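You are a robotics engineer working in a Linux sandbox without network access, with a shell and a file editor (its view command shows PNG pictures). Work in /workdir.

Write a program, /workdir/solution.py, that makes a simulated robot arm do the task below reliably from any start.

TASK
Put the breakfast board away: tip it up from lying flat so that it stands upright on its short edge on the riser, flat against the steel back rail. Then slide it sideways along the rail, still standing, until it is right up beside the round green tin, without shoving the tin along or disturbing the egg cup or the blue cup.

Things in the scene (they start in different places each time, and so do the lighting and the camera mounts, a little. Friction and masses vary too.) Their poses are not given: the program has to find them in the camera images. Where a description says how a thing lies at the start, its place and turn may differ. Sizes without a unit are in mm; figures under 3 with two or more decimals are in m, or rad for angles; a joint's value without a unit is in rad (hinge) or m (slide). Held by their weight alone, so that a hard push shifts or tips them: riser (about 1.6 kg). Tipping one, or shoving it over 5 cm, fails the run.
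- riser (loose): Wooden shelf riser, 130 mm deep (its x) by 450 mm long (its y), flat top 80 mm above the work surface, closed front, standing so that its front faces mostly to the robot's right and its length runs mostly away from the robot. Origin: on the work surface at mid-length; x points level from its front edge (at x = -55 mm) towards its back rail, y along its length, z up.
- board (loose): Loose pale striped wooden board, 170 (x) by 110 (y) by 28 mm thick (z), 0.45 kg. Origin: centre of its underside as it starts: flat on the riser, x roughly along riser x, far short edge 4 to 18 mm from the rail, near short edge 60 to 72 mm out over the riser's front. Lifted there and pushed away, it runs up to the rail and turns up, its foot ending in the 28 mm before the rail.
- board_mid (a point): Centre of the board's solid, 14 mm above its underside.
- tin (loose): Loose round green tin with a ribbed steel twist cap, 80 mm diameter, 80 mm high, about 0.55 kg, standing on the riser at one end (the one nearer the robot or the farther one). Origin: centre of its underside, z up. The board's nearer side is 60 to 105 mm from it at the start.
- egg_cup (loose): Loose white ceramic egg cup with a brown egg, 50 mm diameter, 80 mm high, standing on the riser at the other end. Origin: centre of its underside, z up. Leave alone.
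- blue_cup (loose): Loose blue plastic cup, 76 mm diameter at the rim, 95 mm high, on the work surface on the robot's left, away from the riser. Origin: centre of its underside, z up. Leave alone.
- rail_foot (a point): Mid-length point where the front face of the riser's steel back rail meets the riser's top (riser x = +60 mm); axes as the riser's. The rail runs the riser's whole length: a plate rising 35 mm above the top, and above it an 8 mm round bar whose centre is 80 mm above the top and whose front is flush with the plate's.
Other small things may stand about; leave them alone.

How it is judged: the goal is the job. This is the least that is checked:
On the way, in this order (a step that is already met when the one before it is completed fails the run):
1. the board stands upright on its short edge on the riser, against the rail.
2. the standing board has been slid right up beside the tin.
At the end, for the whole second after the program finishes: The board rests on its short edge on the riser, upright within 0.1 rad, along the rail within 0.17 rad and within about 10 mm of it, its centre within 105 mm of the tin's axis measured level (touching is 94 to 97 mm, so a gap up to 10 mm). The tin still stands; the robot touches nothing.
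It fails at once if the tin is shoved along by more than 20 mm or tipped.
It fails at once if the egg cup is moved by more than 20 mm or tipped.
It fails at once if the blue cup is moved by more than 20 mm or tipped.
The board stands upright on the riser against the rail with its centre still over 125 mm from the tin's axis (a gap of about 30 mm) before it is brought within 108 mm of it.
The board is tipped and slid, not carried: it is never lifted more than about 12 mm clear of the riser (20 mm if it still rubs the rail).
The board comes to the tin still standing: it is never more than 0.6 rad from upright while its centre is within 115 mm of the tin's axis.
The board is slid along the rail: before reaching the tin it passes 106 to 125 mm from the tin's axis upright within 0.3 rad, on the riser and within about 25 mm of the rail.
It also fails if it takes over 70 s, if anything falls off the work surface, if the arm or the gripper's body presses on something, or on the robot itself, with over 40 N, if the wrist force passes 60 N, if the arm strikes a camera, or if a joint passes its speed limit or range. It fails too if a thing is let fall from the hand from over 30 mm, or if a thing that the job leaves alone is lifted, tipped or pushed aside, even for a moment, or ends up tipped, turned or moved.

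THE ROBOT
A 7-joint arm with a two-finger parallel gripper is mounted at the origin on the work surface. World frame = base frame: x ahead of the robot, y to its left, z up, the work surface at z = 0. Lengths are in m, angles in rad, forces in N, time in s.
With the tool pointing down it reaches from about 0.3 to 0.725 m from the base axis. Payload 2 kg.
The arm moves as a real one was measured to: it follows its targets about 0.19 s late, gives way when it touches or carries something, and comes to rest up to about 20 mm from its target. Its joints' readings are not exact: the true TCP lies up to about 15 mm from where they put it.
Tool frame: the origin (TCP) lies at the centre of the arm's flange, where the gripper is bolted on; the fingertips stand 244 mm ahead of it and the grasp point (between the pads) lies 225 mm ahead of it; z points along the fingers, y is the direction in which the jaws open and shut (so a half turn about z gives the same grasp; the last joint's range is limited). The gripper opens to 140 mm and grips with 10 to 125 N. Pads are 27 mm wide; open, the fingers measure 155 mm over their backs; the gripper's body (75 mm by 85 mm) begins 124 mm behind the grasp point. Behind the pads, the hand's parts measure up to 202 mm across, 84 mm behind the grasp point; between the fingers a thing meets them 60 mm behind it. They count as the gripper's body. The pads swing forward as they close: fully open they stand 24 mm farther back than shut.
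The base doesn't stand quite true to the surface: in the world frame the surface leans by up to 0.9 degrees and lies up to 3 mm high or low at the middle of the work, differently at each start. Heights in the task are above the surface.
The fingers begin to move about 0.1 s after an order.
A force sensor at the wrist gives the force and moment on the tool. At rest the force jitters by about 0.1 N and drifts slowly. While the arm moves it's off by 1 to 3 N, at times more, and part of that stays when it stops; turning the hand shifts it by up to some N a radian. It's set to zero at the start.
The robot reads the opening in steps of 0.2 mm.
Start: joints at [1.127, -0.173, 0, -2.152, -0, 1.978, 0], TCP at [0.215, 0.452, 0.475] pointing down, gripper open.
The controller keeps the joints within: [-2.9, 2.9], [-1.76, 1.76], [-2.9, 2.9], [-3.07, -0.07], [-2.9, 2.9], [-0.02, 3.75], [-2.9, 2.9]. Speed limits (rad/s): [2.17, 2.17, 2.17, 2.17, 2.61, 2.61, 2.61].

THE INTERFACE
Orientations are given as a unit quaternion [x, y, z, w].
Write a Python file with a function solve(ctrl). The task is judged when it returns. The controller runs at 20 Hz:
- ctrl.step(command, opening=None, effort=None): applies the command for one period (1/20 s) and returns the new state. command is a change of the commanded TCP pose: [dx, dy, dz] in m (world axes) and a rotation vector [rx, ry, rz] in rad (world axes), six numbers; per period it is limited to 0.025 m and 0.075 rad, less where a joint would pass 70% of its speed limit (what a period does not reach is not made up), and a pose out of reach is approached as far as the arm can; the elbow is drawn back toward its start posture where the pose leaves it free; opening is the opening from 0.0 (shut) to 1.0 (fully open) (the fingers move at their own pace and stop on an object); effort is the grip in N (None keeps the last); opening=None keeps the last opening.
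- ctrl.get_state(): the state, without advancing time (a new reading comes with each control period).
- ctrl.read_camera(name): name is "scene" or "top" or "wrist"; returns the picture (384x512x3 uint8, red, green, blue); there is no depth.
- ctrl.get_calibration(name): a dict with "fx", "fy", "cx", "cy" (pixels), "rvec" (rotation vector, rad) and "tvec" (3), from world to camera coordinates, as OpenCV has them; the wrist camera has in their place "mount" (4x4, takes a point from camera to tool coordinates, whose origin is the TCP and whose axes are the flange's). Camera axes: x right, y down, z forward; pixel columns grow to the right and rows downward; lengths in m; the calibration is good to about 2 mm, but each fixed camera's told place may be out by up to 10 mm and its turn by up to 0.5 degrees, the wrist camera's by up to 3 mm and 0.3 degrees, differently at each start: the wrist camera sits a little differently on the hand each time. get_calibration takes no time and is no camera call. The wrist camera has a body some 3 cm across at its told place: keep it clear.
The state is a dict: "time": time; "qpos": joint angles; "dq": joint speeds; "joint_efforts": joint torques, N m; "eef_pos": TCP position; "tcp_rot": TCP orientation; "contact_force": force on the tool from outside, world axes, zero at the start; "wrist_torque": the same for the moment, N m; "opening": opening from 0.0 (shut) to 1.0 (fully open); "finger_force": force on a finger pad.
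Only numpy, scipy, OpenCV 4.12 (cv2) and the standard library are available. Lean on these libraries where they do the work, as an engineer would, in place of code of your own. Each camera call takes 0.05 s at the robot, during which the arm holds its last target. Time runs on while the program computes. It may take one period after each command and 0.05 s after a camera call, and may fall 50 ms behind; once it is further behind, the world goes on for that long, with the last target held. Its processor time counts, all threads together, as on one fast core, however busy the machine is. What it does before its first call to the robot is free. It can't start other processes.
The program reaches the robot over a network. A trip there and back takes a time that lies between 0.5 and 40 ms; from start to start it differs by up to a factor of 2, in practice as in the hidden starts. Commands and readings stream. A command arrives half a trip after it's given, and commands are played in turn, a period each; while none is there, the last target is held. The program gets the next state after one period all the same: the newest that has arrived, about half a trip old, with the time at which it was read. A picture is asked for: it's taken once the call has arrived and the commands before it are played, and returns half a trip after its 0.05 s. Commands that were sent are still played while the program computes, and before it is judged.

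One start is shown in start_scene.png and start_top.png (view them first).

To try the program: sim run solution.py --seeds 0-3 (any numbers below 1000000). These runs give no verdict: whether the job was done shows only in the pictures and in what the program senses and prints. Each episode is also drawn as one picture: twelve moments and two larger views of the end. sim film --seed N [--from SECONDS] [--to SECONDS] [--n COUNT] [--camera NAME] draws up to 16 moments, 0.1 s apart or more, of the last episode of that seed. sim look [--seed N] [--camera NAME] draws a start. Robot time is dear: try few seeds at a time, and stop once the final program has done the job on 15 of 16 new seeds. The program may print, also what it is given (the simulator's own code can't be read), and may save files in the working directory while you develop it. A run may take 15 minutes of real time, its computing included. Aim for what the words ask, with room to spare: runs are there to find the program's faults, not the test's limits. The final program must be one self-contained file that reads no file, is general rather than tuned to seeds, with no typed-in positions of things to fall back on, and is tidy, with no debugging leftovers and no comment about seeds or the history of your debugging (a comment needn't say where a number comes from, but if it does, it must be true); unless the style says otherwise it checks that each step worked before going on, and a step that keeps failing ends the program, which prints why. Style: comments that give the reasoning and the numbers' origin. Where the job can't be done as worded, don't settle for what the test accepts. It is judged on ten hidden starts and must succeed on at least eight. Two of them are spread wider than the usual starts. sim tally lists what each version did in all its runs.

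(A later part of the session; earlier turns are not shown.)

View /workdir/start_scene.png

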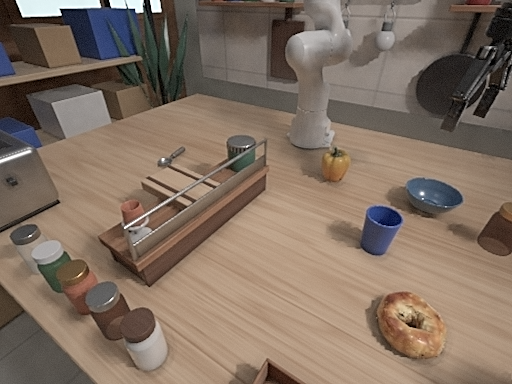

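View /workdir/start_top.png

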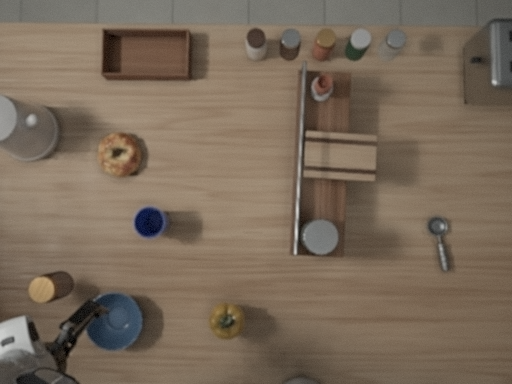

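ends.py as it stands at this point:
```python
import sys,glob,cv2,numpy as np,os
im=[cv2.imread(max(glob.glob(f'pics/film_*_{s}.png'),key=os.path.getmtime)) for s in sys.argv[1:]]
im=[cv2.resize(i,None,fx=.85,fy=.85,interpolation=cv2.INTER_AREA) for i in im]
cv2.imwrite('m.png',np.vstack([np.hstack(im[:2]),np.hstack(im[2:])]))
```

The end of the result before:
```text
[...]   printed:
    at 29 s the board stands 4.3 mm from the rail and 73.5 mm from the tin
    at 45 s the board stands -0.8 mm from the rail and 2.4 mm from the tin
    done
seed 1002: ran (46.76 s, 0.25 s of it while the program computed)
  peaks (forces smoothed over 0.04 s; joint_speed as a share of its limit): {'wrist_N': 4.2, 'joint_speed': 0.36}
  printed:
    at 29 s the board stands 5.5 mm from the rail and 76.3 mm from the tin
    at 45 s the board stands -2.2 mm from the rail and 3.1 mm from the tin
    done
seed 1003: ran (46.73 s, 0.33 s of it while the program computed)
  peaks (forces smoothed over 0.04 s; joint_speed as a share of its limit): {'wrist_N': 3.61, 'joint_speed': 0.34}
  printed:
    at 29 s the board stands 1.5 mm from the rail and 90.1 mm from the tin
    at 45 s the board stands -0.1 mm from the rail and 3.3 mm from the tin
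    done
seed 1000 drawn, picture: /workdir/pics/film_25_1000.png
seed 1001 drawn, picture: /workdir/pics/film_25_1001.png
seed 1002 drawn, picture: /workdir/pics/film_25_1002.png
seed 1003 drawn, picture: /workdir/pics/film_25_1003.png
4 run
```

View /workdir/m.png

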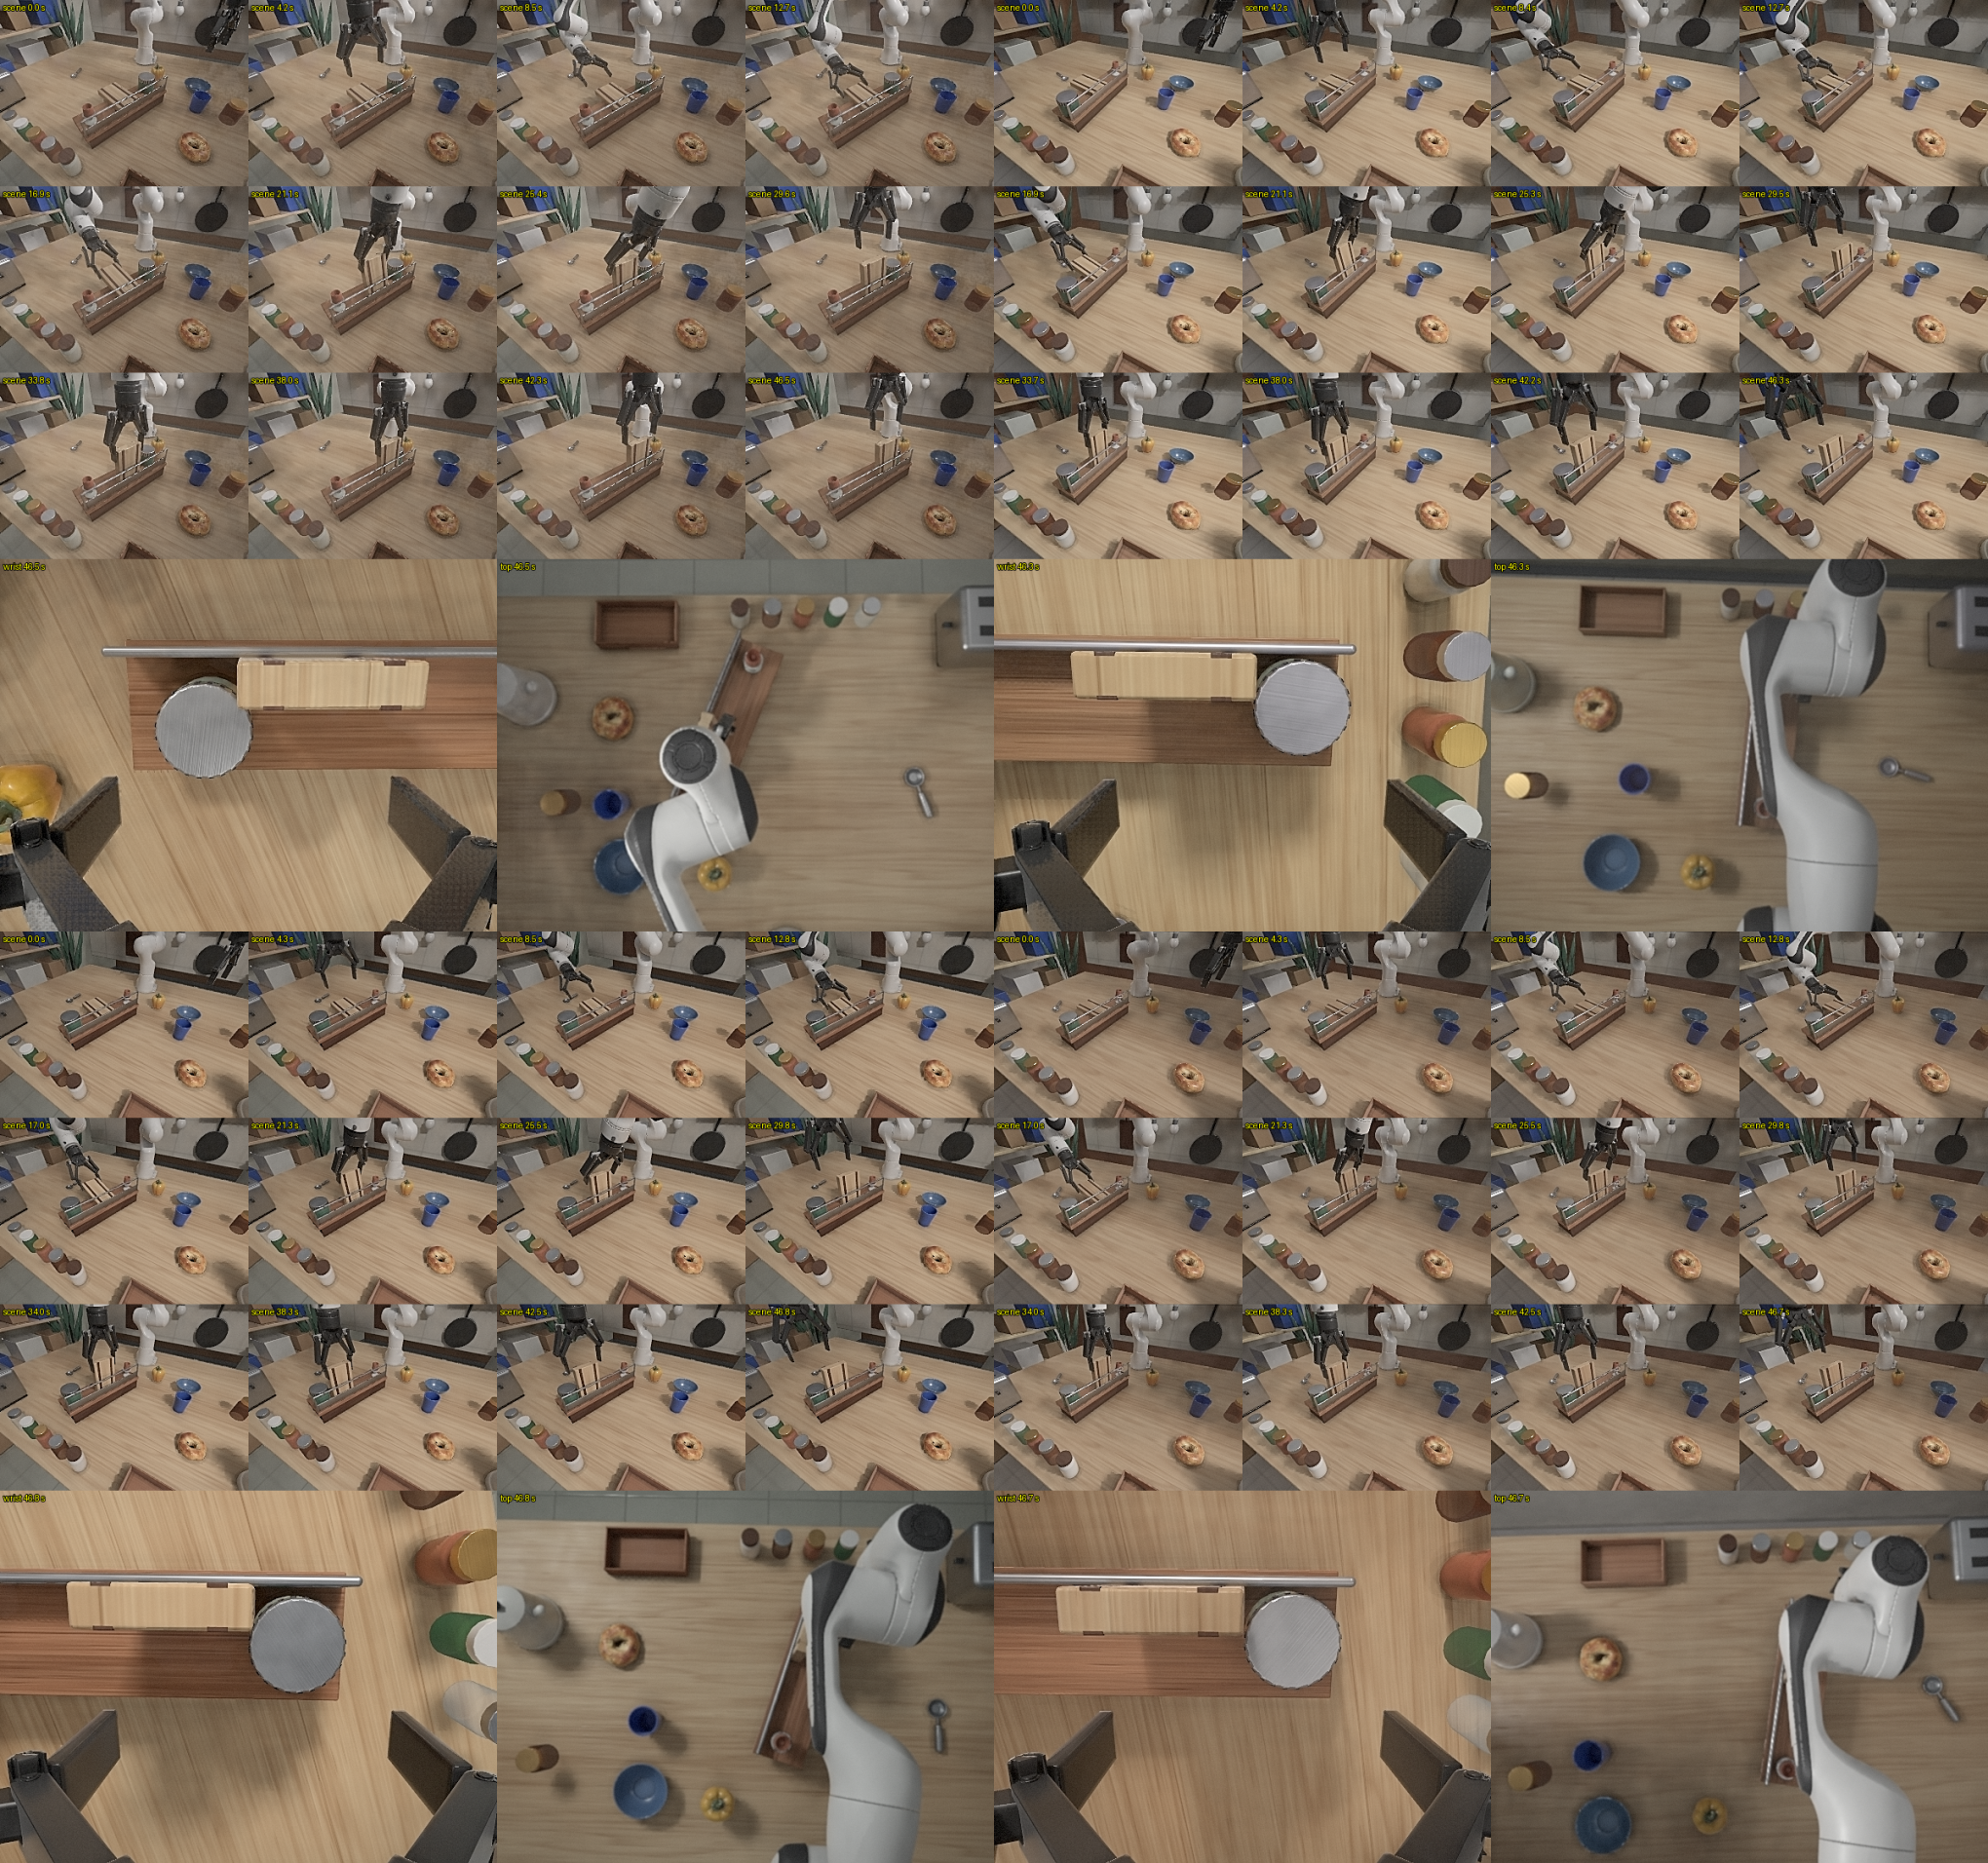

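```bash
cd /workdir; sim run solution.py --seeds 1004-1007 | grep -v drawn; python3 ends.py 1004 1005 1006 1007; cp m.png m1.png; sim run solution.py --seeds 1008-1011 | grep -v drawn; python3 ends.py 1008 1009 1010 1011
```

View /workdir/m1.png

View /workdir/m.png

```text
seed 1004: ran (46.88 s, 0.32 s of it while the program computed)
  peaks (forces smoothed over 0.04 s; joint_speed as a share of its limit): {'wrist_N': 4.8, 'joint_speed': 0.38}
  printed:
    at 29 s the board stands 6.5 mm from the rail and 76.6 mm from the tin
    at 46 s the board stands 1.0 mm from the rail and 1.7 mm from the tin
    done
seed 1005: ran (47.46 s, 0.3 s of it while the program computed)
  peaks (forces smoothed over 0.04 s; joint_speed as a share of its limit): {'wrist_N': 3.86, 'joint_speed': 0.38}
  printed:
    at 29 s the board stands 3.4 mm from the rail and 97.8 mm from the tin
    at 46 s the board stands -0.7 mm from the rail and 3.3 mm from the tin
    done
seed 1006: ran (46.76 s, 0.33 s of it while the program computed)
  peaks (forces smoothed over 0.04 s; joint_speed as a share of its limit): {'wrist_N': 4.84, 'joint_speed': 0.38}
  printed:
    at 29 s the board stands 6.7 mm from the rail and 75.8 mm from the tin
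    at 45 s the board stands 1.0 mm from the rail and 1.0 mm from the tin
    done
seed 1007: ran (46.35 s, 0.33 s of it while the program computed)
  peaks (forces smoothed over 0.04 s; joint_speed as a share of its limit): {'wrist_N': 4.66, 'joint_speed': 0.48}
  printed:
    at 29 s the board stands 3.2 mm from the rail and 63.5 mm from the tin
    at 45 s the board stands 1.1 mm from the rail and 1.8 mm from the tin
    done
4 run
seed 1008: ran (46.03 s, 0.32 s of it while the program computed)
  peaks (forces smoothed over 0.04 s; joint_speed as a share of its limit): {'wrist_N': 4.72, 'joint_speed': 0.34}
  printed:
    at 29 s the board stands 0.3 mm from the rail and 66.2 mm from the tin
    at 45 s the board stands -0.5 mm from the rail and 4.2 mm from the tin
    done
seed 1009: ran (46.64 s, 0.28 s of it while the program computed)
  peaks (forces smoothed over 0.04 s; joint_speed as a share of its limit): {'wrist_N': 4.02, 'joint_speed': 0.44}
  printed:
    at 28 s the board stands 3.0 mm from the rail and 89.4 mm from the tin
    at 45 s the board stands -0.6 mm from the rail and 3.2 mm from the tin
    done
seed 1010: ran (46.38 s, 0.33 s of it while the program computed)
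  peaks (forces smoothed over 0.04 s; joint_speed as a share of its limit): {'wrist_N': 3.08, 'joint_speed': 0.31}
  printed:
    at 29 s the board stands 4.9 mm from the rail and 73.5 mm from the tin
    at 45 s the board stands 0.6 mm from the rail and 2.4 mm from the tin
    done
seed 1011: ran (46.43 s, 0.32 s of it while the program computed)
  peaks (forces smoothed over 0.04 s; joint_speed as a share of its limit): {'wrist_N': 4.93, 'joint_speed': 0.43}
  printed:
    at 29 s the board stands 3.0 mm from the rail and 84.2 mm from the tin
    at 45 s the board stands 1.0 mm from the rail and 2.2 mm from the tin
    done
4 run
```

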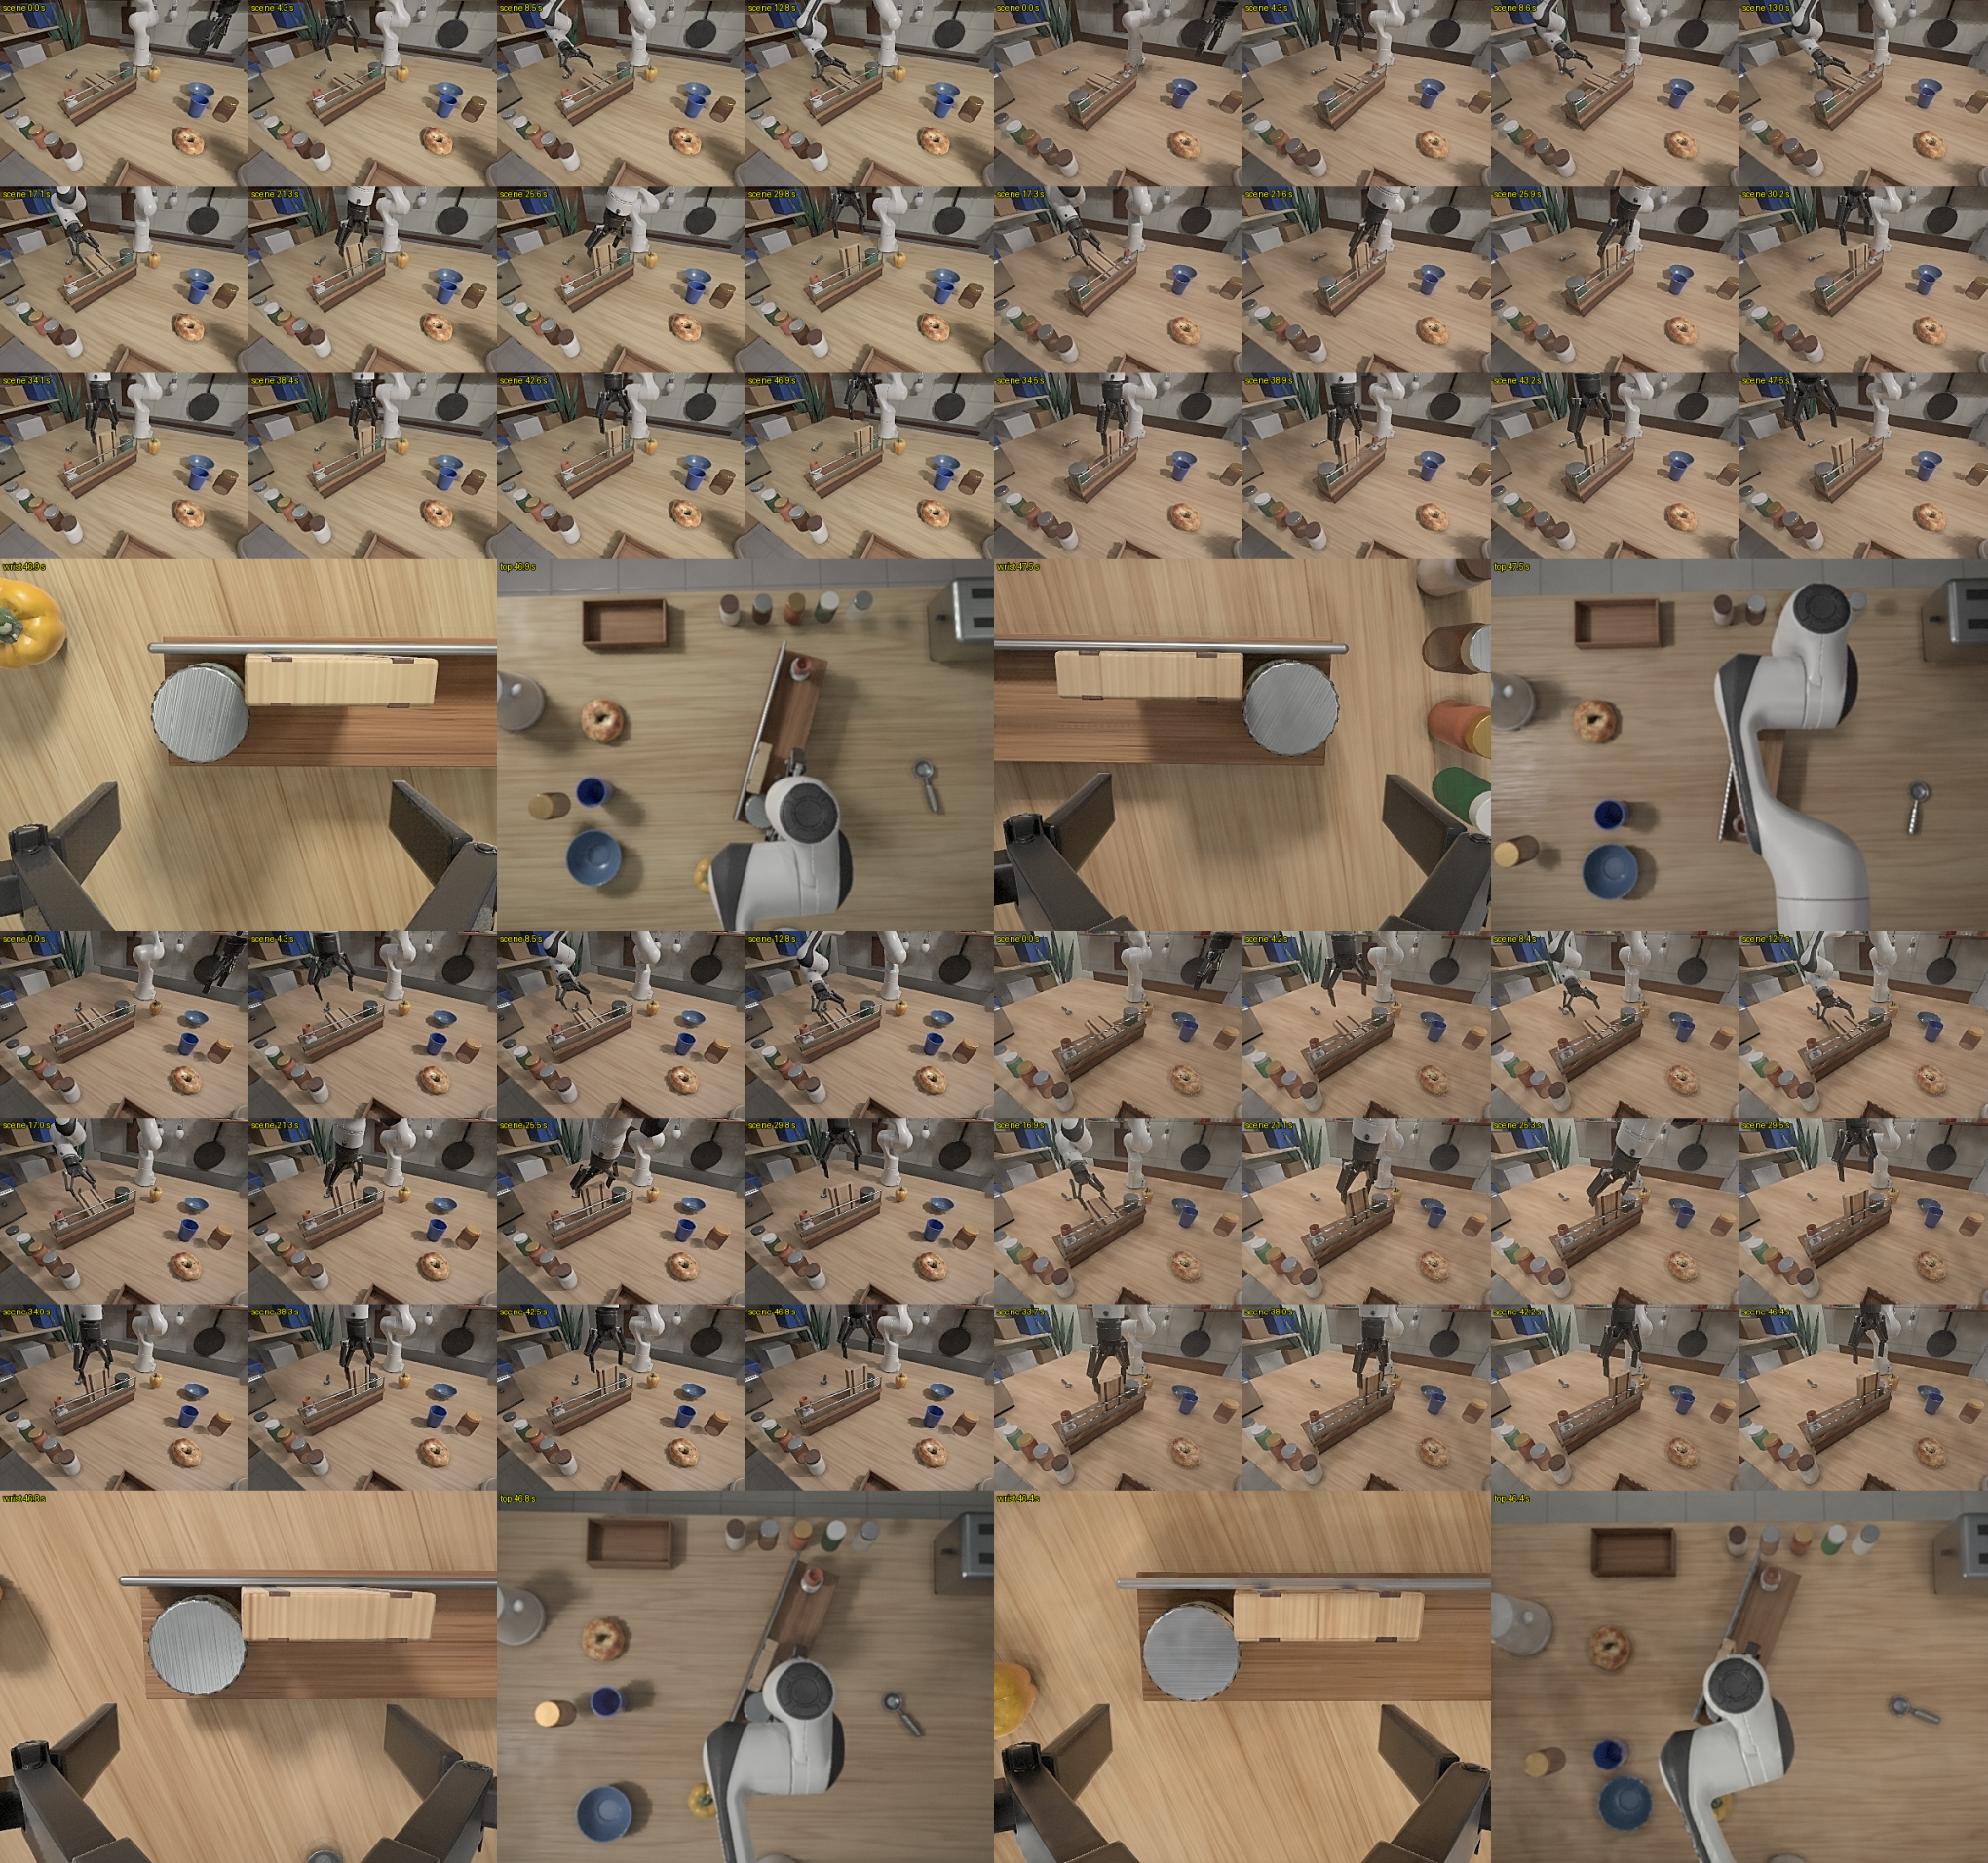

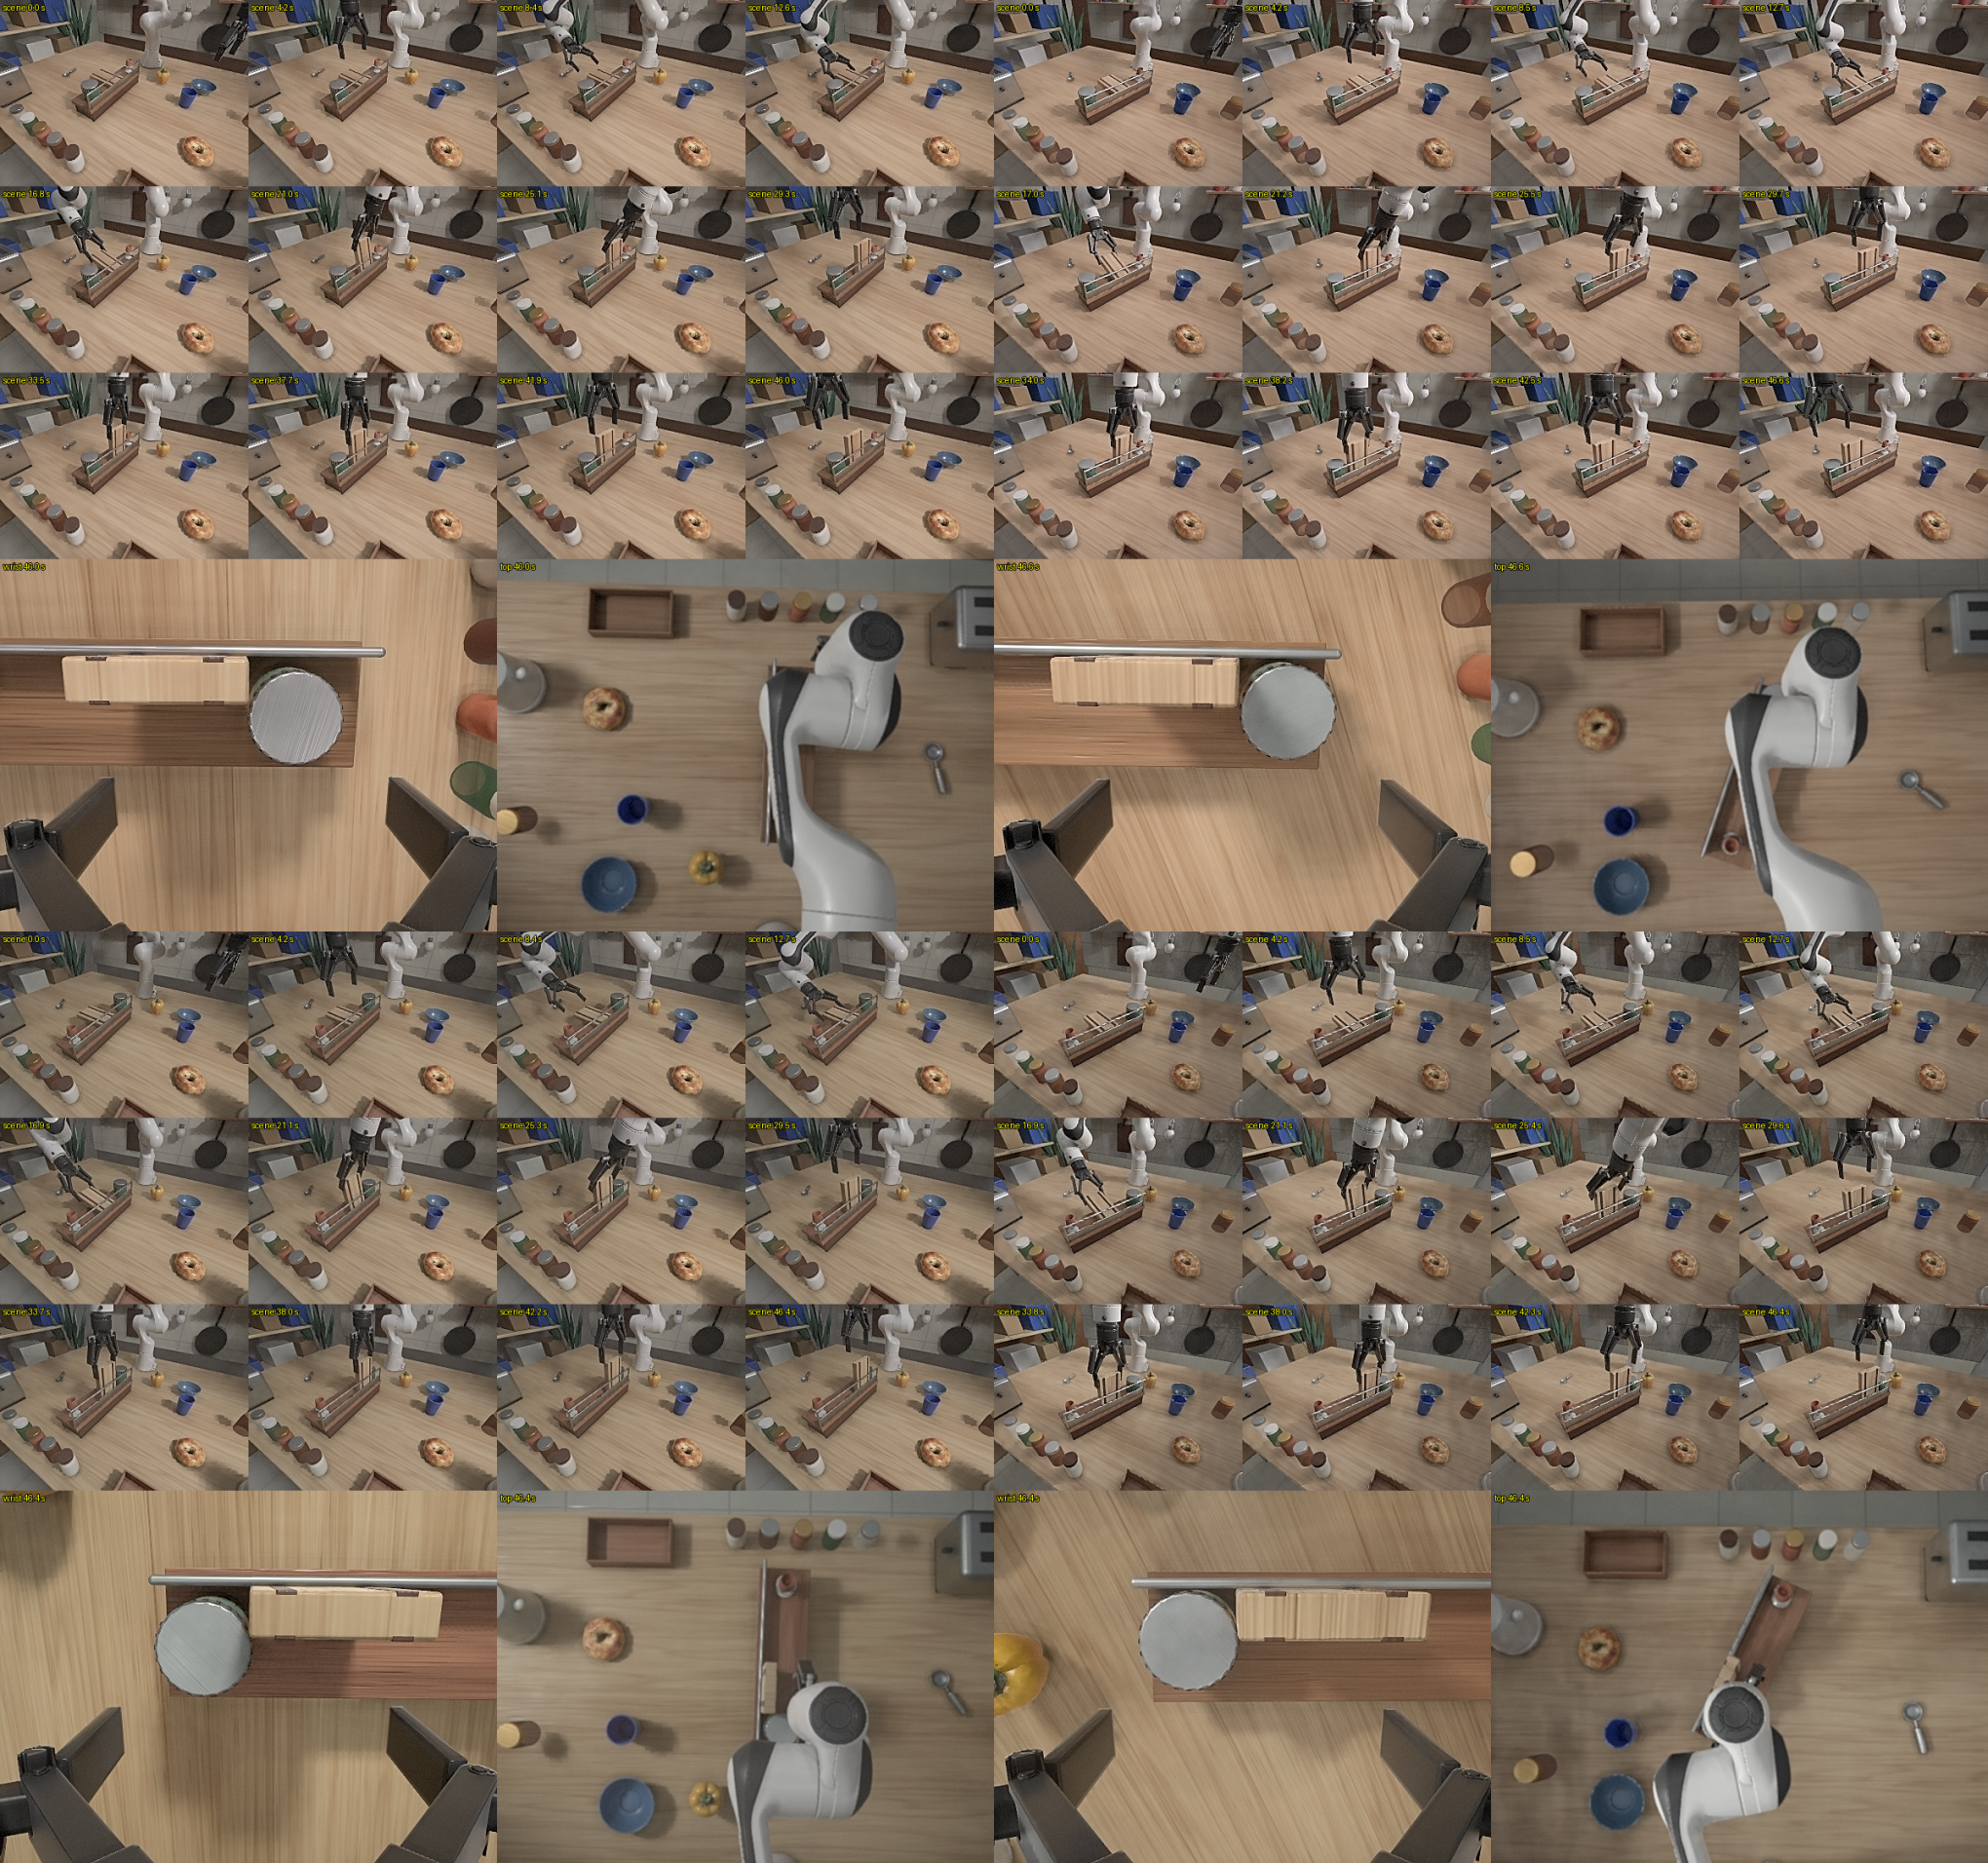

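```bash
cd /workdir; sim run solution.py --seeds 1012-1015 | grep -v drawn; python3 ends.py 1012 1013 1014 1015; sim tally; grep -niE "seed|debug|open\(|pickle" solution.py; wc -l solution.py
```

View /workdir/m.png

```text
seed 1012: ran (47.01 s, 0.3 s of it while the program computed)
  peaks (forces smoothed over 0.04 s; joint_speed as a share of its limit): {'wrist_N': 4.13, 'joint_speed': 0.39}
  printed:
    at 29 s the board stands 3.5 mm from the rail and 85.4 mm from the tin
    at 46 s the board stands 1.2 mm from the rail and 1.6 mm from the tin
    done
seed 1013: ran (46.16 s, 0.22 s of it while the program computed)
  peaks (forces smoothed over 0.04 s; joint_speed as a share of its limit): {'wrist_N': 4.2, 'joint_speed': 0.4}
  printed:
    at 29 s the board stands 3.4 mm from the rail and 71.1 mm from the tin
    at 45 s the board stands -0.6 mm from the rail and 4.3 mm from the tin
    done
seed 1014: ran (46.3 s, 0.22 s of it while the program computed)
  peaks (forces smoothed over 0.04 s; joint_speed as a share of its limit): {'wrist_N': 4.51, 'joint_speed': 0.33}
  printed:
    at 28 s the board stands 0.7 mm from the rail and 78.2 mm from the tin
    at 45 s the board stands 0.9 mm from the rail and 4.8 mm from the tin
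    done
seed 1015: ran (46.24 s, 0.39 s of it while the program computed)
  peaks (forces smoothed over 0.04 s; joint_speed as a share of its limit): {'wrist_N': 4.39, 'joint_speed': 0.41}
  printed:
    at 29 s the board stands 5.3 mm from the rail and 69.6 mm from the tin
    at 45 s the board stands -0.5 mm from the rail and 2.1 mm from the tin
    done
4 run
version 1, probe0.py: 2 runs, on seeds 0-1; peak wrist force 0 N, highest fall 0 mm, largest shift of a thing to be left alone 0 mm
version 2, probe1.py: 2 runs, on seeds 0-1; peak wrist force 1 N, highest fall 0 mm, largest shift of a thing to be left alone 0 mm
version 3, dev.py: 2 runs, on seeds 0-1; peak wrist force 4 N, highest fall 0 mm, largest shift of a thing to be left alone 0 mm
version 4, dev.py: 4 runs, on seeds 0-3; peak wrist force 8 N, highest fall 0 mm, largest shift of a thing to be left alone 0 mm
version 5, dev.py: 4 runs, on seeds 58,82,99,118; peak wrist force 5 N, highest fall 0 mm, largest shift of a thing to be left alone 0 mm
version 6, dev.py: 3 runs, on seeds 58,82,118; peak wrist force 5 N, highest fall 0 mm, largest shift of a thing to be left alone 0 mm
version 7, dev.py: 3 runs, on seeds 22,82,118; peak wrist force 6 N, highest fall 0 mm, largest shift of a thing to be left alone 0 mm
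version 8, dev.py: 1 runs, on seeds 22; peak wrist force 5 N, highest fall 0 mm, largest shift of a thing to be left alone 0 mm
version 9, solution.py as it stands: 16 runs, on seeds 1000-1015; peak wrist force 5 N, highest fall 0 mm, largest shift of a thing to be left alone 0 mm
751 solution.py
```

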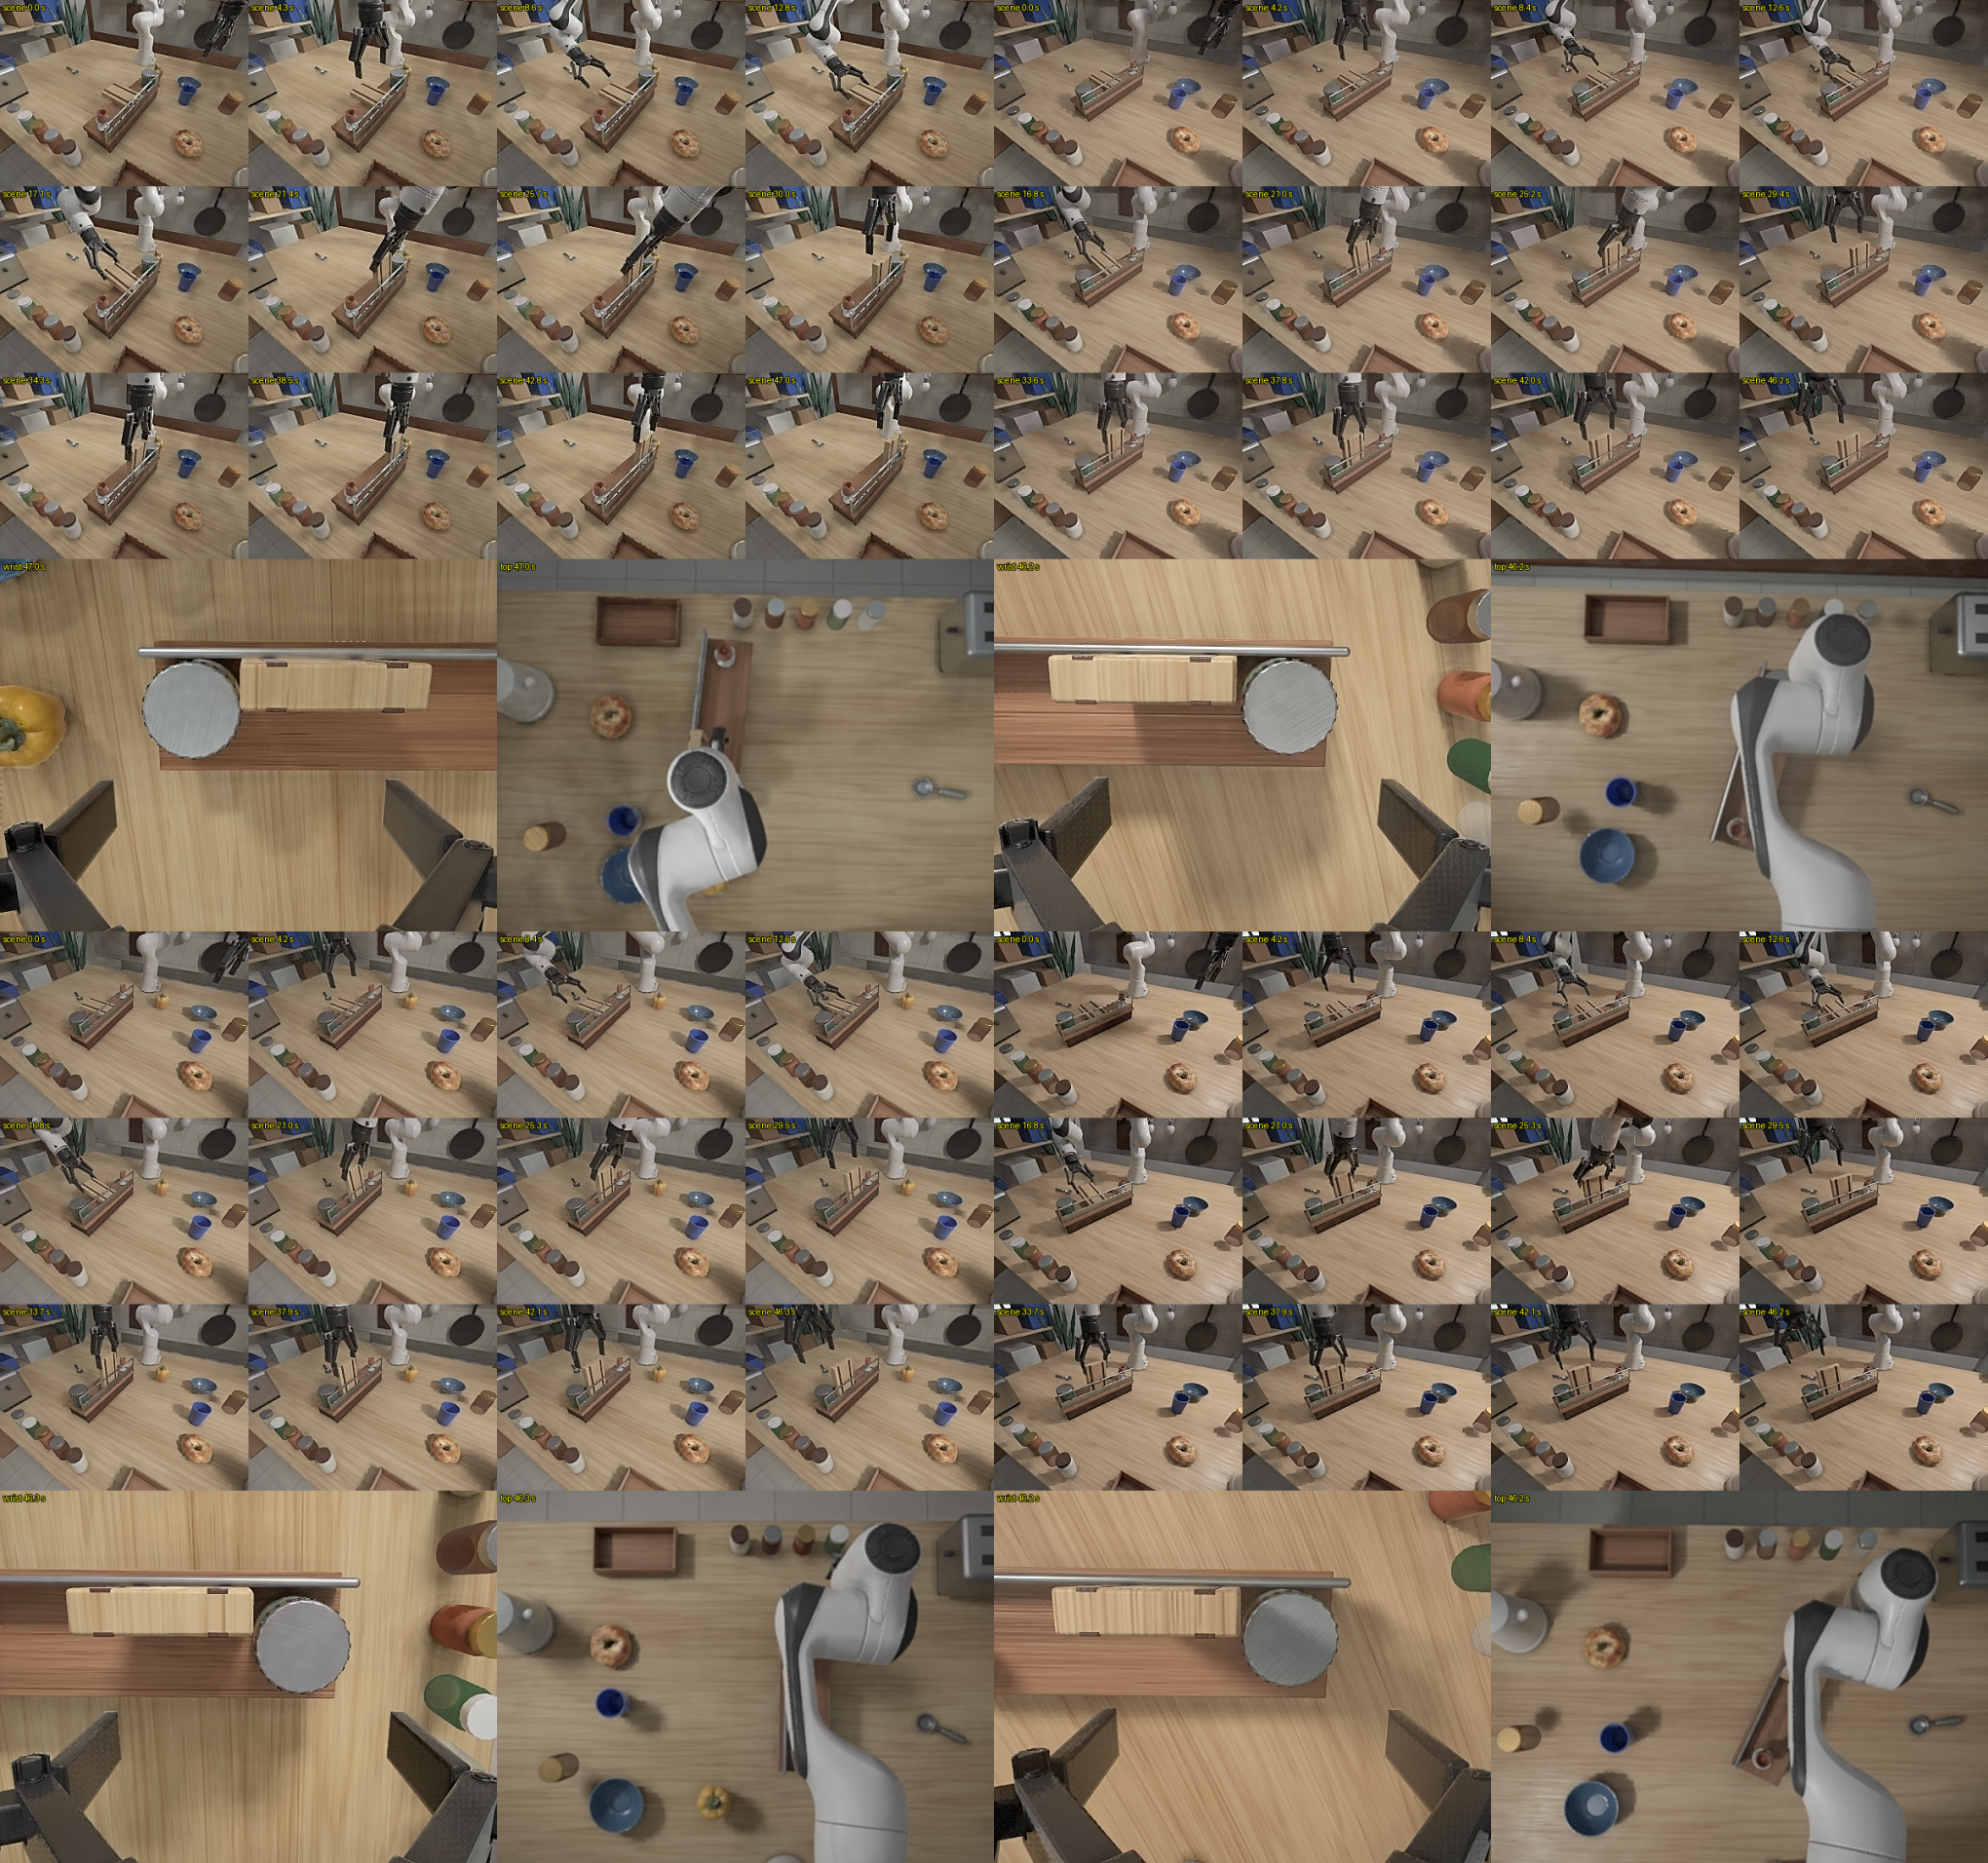

